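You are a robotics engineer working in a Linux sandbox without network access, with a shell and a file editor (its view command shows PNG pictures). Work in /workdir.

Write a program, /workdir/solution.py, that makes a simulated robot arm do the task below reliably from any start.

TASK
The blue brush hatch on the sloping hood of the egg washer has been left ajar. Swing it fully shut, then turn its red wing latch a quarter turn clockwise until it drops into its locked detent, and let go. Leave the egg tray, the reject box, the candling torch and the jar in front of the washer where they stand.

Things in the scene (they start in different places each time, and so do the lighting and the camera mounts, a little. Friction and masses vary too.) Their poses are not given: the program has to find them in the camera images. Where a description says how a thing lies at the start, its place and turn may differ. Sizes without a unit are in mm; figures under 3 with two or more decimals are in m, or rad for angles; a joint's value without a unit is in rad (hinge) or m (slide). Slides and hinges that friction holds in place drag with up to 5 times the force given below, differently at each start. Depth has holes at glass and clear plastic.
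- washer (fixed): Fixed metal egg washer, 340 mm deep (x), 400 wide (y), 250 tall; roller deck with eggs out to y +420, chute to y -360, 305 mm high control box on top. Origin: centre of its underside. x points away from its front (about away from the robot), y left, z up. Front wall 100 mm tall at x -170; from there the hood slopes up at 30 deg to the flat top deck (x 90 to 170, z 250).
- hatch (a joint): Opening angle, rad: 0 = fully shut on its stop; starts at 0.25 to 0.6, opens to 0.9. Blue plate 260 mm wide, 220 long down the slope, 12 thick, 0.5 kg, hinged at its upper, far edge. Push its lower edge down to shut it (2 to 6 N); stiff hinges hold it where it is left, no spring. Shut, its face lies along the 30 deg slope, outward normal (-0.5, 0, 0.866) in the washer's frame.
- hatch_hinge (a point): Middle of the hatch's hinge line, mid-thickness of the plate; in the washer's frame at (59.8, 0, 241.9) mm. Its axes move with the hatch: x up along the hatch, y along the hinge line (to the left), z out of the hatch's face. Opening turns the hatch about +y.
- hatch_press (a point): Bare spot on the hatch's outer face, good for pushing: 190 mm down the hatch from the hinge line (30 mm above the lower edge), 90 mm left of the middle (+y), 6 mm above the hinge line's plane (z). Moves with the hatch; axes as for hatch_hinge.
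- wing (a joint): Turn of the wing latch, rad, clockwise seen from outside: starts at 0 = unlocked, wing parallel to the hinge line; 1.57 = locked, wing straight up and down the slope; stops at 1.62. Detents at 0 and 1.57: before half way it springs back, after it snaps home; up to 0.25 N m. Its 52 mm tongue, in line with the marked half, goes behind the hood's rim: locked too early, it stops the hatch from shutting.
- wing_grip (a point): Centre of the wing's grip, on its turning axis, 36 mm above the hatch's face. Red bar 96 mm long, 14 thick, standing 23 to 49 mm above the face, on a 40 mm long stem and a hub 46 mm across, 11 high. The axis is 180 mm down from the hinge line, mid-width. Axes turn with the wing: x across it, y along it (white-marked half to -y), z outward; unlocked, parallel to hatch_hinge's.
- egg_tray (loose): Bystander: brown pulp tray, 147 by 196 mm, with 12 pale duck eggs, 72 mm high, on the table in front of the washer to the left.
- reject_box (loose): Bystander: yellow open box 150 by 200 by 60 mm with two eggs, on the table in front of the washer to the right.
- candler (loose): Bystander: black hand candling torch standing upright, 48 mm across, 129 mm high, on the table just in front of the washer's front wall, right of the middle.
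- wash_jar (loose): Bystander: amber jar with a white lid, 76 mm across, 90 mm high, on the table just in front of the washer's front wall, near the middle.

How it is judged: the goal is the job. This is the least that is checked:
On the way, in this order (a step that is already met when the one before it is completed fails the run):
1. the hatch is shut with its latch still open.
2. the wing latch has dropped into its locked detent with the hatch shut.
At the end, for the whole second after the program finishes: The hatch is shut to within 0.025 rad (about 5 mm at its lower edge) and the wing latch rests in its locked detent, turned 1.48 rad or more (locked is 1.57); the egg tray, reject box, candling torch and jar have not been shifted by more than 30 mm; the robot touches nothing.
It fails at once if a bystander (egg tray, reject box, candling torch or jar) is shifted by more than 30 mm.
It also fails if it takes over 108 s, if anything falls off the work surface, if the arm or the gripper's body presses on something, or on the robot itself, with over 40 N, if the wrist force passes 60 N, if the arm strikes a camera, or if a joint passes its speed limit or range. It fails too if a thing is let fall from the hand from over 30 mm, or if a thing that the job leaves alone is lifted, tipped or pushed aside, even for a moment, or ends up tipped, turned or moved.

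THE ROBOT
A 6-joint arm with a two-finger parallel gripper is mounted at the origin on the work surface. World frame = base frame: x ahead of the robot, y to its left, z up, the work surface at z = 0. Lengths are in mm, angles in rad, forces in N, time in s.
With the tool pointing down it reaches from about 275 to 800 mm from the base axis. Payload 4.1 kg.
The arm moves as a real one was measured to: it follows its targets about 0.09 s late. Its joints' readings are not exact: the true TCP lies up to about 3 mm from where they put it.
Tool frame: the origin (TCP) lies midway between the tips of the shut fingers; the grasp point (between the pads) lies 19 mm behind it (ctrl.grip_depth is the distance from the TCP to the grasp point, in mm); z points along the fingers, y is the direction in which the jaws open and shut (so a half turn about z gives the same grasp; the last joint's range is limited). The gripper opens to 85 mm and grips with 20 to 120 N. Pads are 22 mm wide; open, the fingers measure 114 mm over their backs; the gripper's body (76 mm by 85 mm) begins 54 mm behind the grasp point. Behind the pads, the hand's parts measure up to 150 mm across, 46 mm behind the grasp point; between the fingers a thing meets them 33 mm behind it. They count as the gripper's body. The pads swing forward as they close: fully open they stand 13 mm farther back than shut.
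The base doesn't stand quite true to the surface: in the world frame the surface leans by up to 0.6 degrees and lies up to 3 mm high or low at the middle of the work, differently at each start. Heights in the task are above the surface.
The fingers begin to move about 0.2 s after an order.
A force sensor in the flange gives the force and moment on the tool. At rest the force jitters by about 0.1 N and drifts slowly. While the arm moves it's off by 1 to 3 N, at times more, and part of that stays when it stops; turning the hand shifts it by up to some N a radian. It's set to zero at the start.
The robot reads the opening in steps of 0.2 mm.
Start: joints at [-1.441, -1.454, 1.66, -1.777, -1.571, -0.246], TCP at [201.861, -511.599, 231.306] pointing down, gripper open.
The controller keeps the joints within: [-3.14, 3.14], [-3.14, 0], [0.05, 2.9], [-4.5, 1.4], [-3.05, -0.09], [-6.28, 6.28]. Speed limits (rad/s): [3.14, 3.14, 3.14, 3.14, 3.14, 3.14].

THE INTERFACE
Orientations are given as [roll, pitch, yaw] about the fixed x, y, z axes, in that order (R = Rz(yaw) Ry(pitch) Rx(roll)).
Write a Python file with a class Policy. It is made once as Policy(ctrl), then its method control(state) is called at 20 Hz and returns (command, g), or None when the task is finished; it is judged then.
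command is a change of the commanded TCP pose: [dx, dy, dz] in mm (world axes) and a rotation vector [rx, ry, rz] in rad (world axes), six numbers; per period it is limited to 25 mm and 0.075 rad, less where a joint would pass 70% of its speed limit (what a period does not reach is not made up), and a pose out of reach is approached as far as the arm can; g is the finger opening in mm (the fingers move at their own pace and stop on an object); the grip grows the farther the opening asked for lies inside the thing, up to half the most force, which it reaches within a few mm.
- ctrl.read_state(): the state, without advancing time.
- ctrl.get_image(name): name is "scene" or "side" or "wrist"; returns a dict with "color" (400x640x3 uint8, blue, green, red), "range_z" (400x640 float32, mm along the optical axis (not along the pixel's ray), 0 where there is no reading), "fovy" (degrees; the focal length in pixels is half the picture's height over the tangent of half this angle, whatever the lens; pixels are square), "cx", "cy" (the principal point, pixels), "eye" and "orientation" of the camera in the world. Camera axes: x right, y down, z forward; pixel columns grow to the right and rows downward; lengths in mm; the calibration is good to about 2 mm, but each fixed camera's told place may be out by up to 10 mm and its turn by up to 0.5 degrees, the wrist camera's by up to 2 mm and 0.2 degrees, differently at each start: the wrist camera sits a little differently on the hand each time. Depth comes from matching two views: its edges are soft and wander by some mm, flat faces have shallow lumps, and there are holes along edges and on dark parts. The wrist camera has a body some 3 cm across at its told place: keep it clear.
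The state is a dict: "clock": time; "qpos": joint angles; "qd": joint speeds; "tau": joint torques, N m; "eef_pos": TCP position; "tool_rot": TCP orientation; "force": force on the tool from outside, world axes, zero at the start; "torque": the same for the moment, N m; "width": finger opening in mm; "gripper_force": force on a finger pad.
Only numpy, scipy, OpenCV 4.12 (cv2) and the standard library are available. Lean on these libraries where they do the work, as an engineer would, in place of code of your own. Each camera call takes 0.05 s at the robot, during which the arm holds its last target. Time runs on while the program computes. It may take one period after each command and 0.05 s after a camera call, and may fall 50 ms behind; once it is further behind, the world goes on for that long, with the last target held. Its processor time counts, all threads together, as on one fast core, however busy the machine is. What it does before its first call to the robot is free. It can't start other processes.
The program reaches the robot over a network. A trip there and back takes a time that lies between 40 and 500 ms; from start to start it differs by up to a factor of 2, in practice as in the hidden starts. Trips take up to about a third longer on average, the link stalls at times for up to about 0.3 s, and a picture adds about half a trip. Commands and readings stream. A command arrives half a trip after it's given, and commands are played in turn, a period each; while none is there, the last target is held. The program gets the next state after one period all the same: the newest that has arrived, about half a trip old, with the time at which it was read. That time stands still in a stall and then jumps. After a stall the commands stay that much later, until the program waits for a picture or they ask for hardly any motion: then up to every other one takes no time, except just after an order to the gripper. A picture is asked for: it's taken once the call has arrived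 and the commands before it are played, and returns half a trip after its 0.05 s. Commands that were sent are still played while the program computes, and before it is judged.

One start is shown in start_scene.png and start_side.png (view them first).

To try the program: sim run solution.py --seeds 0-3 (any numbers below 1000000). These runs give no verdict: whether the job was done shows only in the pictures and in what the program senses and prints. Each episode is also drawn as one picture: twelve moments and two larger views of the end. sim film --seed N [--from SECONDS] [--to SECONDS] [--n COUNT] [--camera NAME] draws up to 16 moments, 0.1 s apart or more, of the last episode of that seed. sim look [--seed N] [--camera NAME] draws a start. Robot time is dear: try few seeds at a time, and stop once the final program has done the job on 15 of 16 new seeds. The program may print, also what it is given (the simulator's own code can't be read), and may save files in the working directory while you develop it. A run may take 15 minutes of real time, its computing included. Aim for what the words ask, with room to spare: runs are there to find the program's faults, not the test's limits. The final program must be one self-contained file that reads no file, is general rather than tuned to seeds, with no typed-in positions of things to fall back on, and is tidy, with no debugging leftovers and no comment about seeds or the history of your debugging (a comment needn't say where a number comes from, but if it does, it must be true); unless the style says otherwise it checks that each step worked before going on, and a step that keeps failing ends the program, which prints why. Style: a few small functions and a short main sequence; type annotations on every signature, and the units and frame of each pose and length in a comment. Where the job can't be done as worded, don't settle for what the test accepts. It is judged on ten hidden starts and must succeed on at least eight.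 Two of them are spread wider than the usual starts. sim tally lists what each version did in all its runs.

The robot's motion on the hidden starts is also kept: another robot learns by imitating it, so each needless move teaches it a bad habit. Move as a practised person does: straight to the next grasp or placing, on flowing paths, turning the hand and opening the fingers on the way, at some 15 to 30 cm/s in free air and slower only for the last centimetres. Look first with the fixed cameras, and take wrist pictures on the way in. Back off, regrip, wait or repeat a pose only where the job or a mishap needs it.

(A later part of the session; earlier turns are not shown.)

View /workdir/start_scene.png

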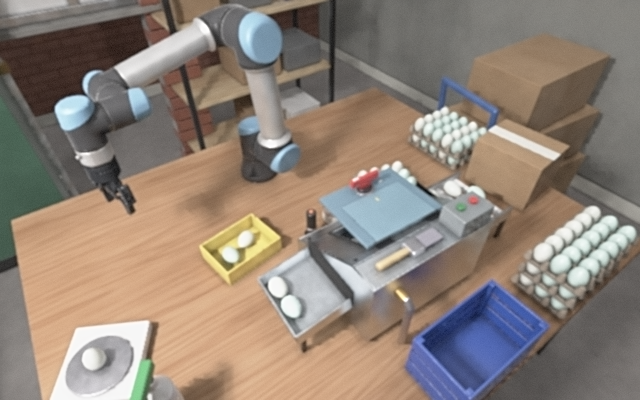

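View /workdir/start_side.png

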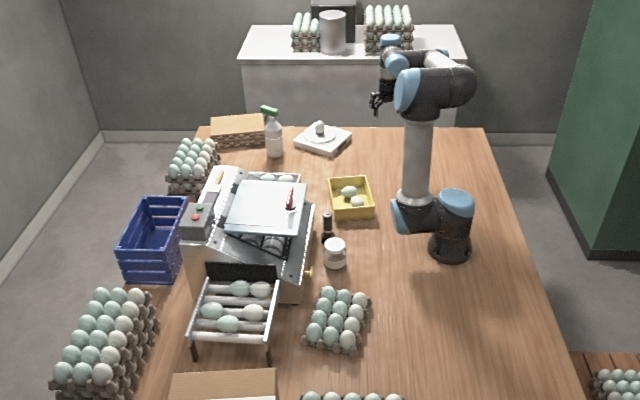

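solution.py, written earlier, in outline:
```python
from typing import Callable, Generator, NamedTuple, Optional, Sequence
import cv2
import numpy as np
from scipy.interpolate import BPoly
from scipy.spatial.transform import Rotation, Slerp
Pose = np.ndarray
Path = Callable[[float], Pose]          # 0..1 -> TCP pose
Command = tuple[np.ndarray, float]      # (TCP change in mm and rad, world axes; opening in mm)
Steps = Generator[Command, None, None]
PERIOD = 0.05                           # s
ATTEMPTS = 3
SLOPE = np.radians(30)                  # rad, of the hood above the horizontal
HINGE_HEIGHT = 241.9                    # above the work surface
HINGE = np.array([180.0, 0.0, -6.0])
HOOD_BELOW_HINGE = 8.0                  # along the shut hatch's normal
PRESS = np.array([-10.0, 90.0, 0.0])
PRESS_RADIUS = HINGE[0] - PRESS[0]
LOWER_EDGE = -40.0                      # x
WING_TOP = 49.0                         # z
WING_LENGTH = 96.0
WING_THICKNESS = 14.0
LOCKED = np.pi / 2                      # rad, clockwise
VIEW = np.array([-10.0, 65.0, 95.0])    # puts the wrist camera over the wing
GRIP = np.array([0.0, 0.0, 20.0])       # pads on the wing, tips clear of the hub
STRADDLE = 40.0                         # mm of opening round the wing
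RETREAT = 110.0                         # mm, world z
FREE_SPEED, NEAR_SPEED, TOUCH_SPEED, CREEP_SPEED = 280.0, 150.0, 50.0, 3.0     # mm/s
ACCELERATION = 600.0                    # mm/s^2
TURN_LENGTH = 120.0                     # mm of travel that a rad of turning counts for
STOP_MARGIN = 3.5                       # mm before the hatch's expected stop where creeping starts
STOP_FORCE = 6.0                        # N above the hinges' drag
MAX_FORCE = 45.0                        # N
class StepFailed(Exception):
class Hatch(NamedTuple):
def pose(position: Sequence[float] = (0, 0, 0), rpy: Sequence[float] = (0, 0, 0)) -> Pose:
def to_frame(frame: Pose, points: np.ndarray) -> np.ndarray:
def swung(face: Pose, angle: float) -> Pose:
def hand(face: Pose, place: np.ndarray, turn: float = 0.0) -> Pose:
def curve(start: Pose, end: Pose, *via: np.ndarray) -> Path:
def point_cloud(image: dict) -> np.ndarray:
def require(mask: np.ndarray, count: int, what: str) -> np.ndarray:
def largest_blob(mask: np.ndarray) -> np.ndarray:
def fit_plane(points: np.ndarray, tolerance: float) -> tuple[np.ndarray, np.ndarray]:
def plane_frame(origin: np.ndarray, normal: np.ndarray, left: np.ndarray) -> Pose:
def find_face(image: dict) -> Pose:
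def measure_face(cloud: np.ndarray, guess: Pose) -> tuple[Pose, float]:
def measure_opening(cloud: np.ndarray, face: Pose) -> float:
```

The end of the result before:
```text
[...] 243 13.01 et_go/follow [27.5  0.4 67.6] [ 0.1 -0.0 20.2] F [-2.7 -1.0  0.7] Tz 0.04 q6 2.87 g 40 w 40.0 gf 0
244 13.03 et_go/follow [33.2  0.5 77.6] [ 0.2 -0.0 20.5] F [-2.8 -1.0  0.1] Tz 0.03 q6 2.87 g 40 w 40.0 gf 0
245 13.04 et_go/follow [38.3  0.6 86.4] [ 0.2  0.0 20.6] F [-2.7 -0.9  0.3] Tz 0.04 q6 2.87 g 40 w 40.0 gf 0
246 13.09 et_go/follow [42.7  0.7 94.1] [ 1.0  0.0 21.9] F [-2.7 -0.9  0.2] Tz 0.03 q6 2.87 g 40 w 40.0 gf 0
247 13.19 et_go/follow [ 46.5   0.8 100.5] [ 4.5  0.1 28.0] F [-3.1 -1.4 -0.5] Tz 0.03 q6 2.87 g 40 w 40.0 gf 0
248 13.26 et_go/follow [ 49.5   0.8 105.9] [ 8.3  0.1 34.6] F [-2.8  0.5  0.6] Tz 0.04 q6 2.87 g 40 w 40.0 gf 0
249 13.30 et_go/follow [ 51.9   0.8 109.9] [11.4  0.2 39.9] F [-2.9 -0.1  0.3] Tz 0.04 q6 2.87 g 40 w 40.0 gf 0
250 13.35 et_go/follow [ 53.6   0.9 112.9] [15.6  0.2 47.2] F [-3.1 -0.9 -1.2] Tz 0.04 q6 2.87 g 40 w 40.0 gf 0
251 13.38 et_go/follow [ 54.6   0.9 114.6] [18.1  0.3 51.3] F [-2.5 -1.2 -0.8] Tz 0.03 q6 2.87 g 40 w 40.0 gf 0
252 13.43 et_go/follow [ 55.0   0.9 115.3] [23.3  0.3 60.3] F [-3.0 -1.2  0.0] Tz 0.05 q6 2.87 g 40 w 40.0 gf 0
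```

```bash
cd /workdir; cat > k.py <<'E'
import pickle,glob,numpy as np,cv2
from solution import *
np.set_printoptions(precision=4,suppress=True,linewidth=200)
L=pickle.load(open('data/r_1130749.pkl','rb')); lg=L['log']; S=L['hatch'][0][0]
for a,b in((179,190),(243,236)):
    dq=lg[b][0]['qpos']-lg[a][0]['qpos']; dt=lg[b][0]['tau']-lg[a][0]['tau']; print(dq,dt,dt/dq,lg[b][0]['torque']@S[:3,:3])
print(lg[144][0]['tau']-lg[134][0]['tau'],lg[144][0]['qpos']-lg[135][0]['qpos'],lg[135][0]['qpos']-lg[125][0]['qpos'],lg[135][0]['qpos'])
r=[]
for f in sorted(glob.glob('data/w_*.pkl')):
    d=pickle.load(open(f,'rb')); T=pose(d['st']['eef_pos'],d['st']['tool_rot']); im=d['w2']
    P=to_frame(T,point_cloud(im))
    sl=np.s_[225:345,205:325]
    cm=lambda Z,a,b:cv2.applyColorMap(np.clip((np.nan_to_num(Z,nan=a)-a)/(b-a)*255,0,255).astype('u1'),cv2.COLORMAP_TURBO)
    r.append(np.vstack([im['color'][sl],cm(P[sl][...,0],5,22),cm(P[sl][...,2],-70,10)]))
print(np.linalg.inv(T)@pose(im['eye'],im['orientation']))
cv2.imwrite('pics/a.png',cv2.resize(np.hstack(r),None,fx=2.7,fy=2.7,interpolation=0))
E
python3 k.py
```

View /workdir/pics/a.png

View /workdir/pics/film_13_2.png

```text
[ 0.      0.0002 -0.0015 -0.0032  0.0013 -0.0001] [ 0.3348 -0.9287  8.9779  3.8245 -1.543   0.0539] [       inf -5527.8729 -5985.237  -1198.1536 -1190.5901  -748.9756] [ 0.1383 -4.4121  0.0992]
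[-0.0008  0.0006 -0.0023 -0.0067  0.0004 -0.0023] [ 5.0497 -0.016  17.006   6.8248 -0.4796 -0.1879] [-6280.6703   -27.7772 -7458.7879 -1013.7809 -1141.9157    81.9751] [-1.9745 -8.1044  0.1074]
[-3.1967 13.8368 -1.5172 -0.4633  0.9827 -0.0118] [ 0.0003  0.0018  0.0054 -0.0154 -0.0004  0.0001] [-0.0001  0.0044  0.0062 -0.0186  0.0004  0.0002] [-0.1493 -1.6524  2.342  -2.7909 -1.5347  1.5249]
[[   0.0003   -0.9651   -0.2618   66.6625]
 [   1.       -0.0001    0.0012   21.8498]
 [  -0.0012   -0.2618    0.9651 -141.8894]
 [   0.        0.        0.        1.    ]]
/workdir/k.py:6: RuntimeWarning: divide by zero encountered in divide
  dq=lg[b][0]['qpos']-lg[a][0]['qpos']; dt=lg[b][0]['tau']-lg[a][0]['tau']; print(dq,dt,dt/dq,lg[b][0]['torque']@S[:3,:3])
```

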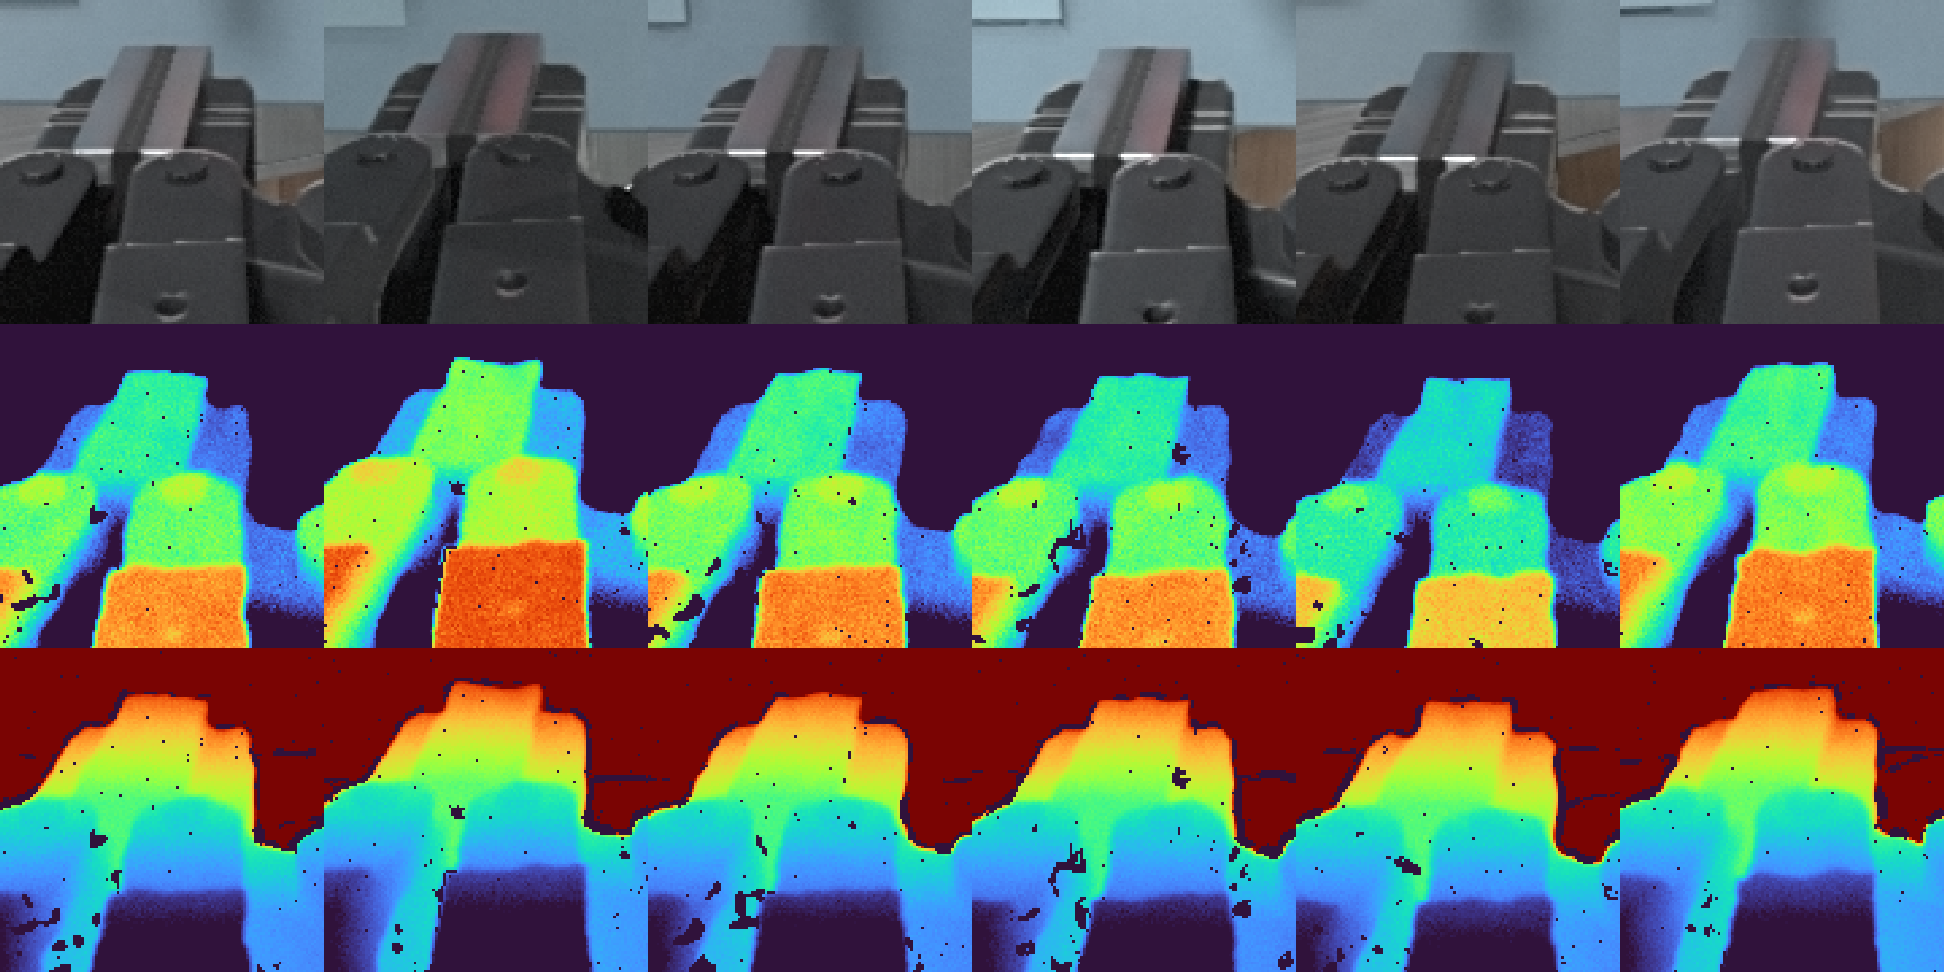

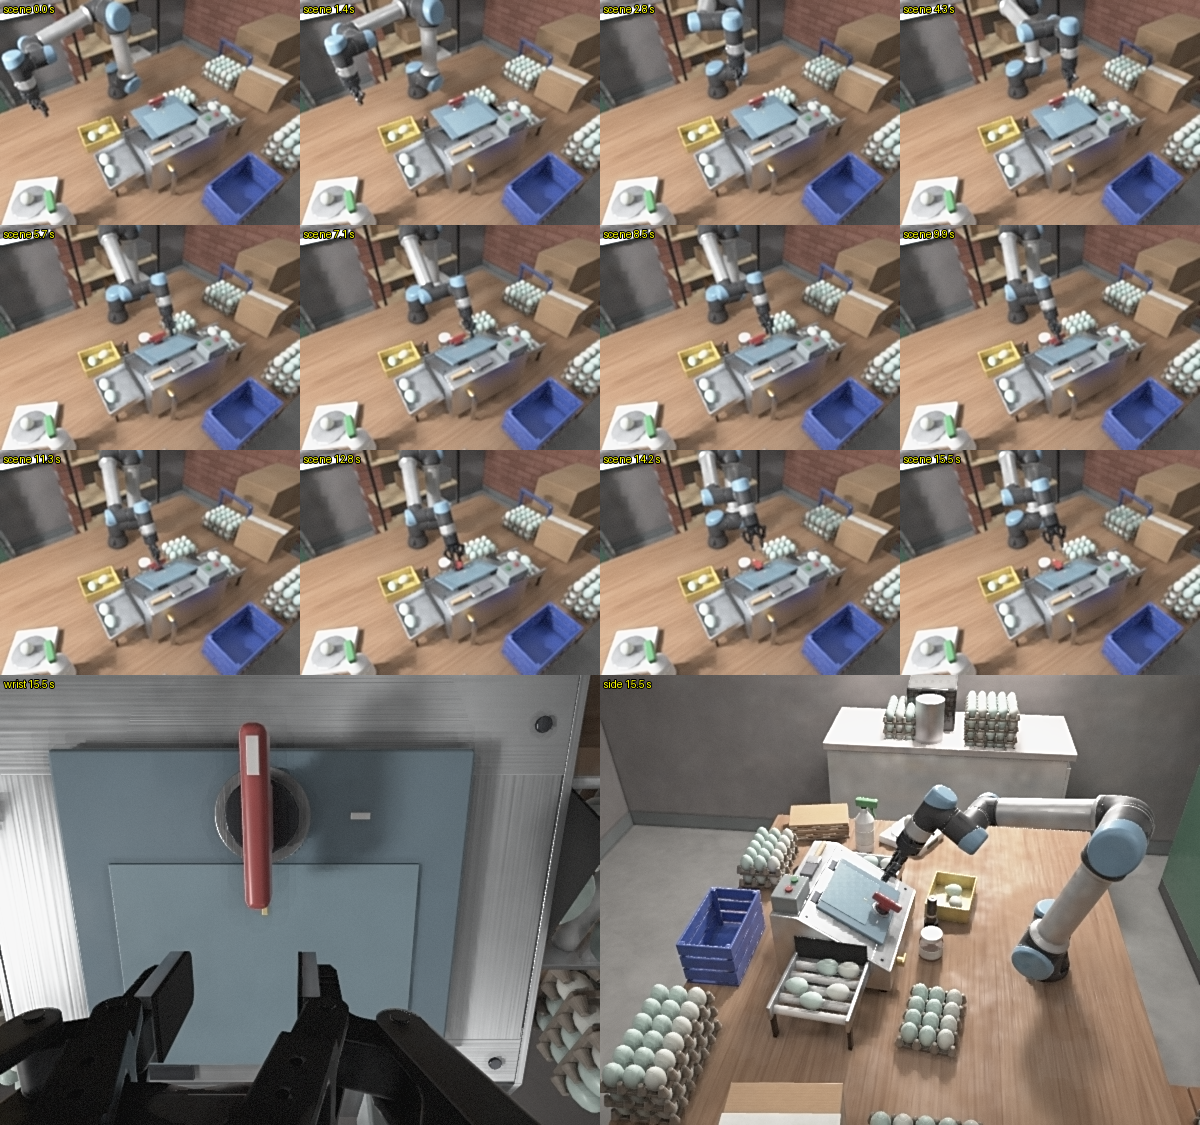

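```bash
cd /workdir; cat > k.py <<'E'
import pickle,glob,numpy as np,cv2
from solution import *
np.set_printoptions(precision=2,suppress=True,linewidth=200)
def tips(im,T):
    P=to_frame(T,point_cloud(im)[im['range_z']>0]); x,y,z=P.T
    m=(abs(y)<4)&(z>-28)&(z<-8)&(abs(x-11)<5); x0=np.median(x[m])
    pad=(abs(x-x0)<1.2)&(abs(y)<12)&(z>-28)&(z<8)
    y0=np.mean(np.percentile(y[pad],[10,90]))
    core=pad&(abs(y-y0)<5)
    kn=(abs(x-x0-6.7)<1)&(z>-75)&(abs(abs(y-y0)-12)<4)
    return np.array([x0,y0,np.percentile(z[core],97),np.percentile(z[kn],97)])
for f in sorted(glob.glob('data/w_*.pkl')):
    d=pickle.load(open(f,'rb')); T=pose(d['st']['eef_pos'],d['st']['tool_rot']); im=d['w2']
    M=np.linalg.inv(pose(im['eye'],im['orientation']))@T
    print(f,tips(im,T),tips(d['w'],pose(d['w']['eye'],d['w']['orientation'])@M))
# compliance
dd=[162.5,0,0,133.3,99.7,99.6];aa=[0,-425,-392.2,0,0,0];al=[np.pi/2,0,0,np.pi/2,-np.pi/2,0]
def fk(q,tl):
    T=pose(rpy=(0,0,np.pi));F=[]
    for i in range(6): F.append(T);T=T@pose((0,0,dd[i]),(0,0,q[i]))@pose((aa[i],0,0),(al[i],0,0))
    T=T@pose((0,0,tl)); return T,np.array([np.r_[np.cross(f[:3,2],T[:3,3]-f[:3,3]),f[:3,2]] for f in F]).T
q=np.array([-1.441116,-1.453512,1.660032,-1.777296,-1.5708,-0.246132]);tl=fk(q,0)[0][2,3]-231.3;print(tl,fk(q,tl)[0])
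L=pickle.load(open('data/r_1130749.pkl','rb')); S=L['hatch'][0][0]
for ty,tx in [(-.3,0),(0,0),(.15,0),(.3,0),(.52,0),(.7,0),(0,.4),(0,-.4)]:
    G=hand(S@pose(PRESS,(tx,ty,0)),np.zeros(3)); q=np.array([-0.1493,-1.6524,2.342,-2.7909,-1.5347,1.5249])
    for _ in range(30):
        T,J=fk(q,tl); q=q+.7*np.linalg.solve(J,np.r_[G[:3,3]-T[:3,3],Rotation.from_matrix(G[:3,:3]@T[:3,:3].T).as_rotvec()])
    Jv=S[:3,:3].T@J[:3]; C=Jv@np.diag(1e-3/np.array([6000,6000,6000,1200,1200,1200]))@Jv.T
    print(ty,tx,'K n',np.linalg.inv(C)[:,2],'1/Cnn',1/C[2,2],'dir',C[:,2]/C[2,2],'Kdiag',np.diag(np.linalg.inv(C)))
E
python3 k.py
```

```text
data/w_1101847.pkl [11.34  0.69 -6.13 87.91] [11.36  0.75 -6.41 88.21]
data/w_1123548.pkl [12.75  1.73 -5.25 84.19] [12.75  1.79 -4.64 83.95]
data/w_1123949.pkl [11.72  1.36 -6.52 75.62] [11.61  1.39 -6.78 75.81]
data/w_1124860.pkl [11.17  1.62 -6.28 84.46] [11.2   1.67 -6.67 84.44]
data/w_1130749.pkl [10.17  1.68 -5.97 79.79] [10.15  1.74 -5.9  79.84]
data/w_1135524.pkl [11.72  1.37 -4.05 94.45] [11.75  1.38 -4.71 94.52]
173.25564579953493 [[  -0.93   -0.37   -0.    201.14]
 [  -0.37    0.93    0.   -511.58]
 [  -0.      0.     -1.    231.3 ]
 [   0.      0.      0.      1.  ]]
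-0.3 0 K n [-31.95  -4.9   52.89] 1/Cnn 15.890153608887086 dir [1.15 0.06 1.  ] Kdiag [27.61 10.18 52.89]
0 0 K n [-26.27  -4.21  56.72] 1/Cnn 20.79868962280841 dir [1.36 0.07 1.  ] Kdiag [19.24 10.03 56.72]
0.15 0 K n [-18.33  -3.2   48.12] 1/Cnn 23.75684564202332 dir [1.32 0.08 1.  ] Kdiag [13.82  9.93 48.12]
0.3 0 K n [-11.67  -2.34  39.47] 1/Cnn 26.122513378388398 dir [1.13 0.08 1.  ] Kdiag [10.25  9.86 39.47]
0.52 0 K n [-5.05 -1.49 29.72] 1/Cnn 26.433086573183083 dir [0.62 0.09 1.  ] Kdiag [ 7.97  9.8  29.72]
0.7 0 K n [-1.68 -1.04 24.08] 1/Cnn 23.646870023548008 dir [0.2  0.09 1.  ] Kdiag [ 7.85  9.77 24.08]
0 0.4 K n [-38.19 -19.81  79.64] 1/Cnn 23.493957765182397 dir [1.28 0.37 1.  ] Kdiag [26.72 15.76 79.64]
0 -0.4 K n [-19.5    3.99  41.2 ] 1/Cnn 18.498745527838146 dir [ 1.13 -0.19  1.  ] Kdiag [17.03 10.96 41.2 ]
```

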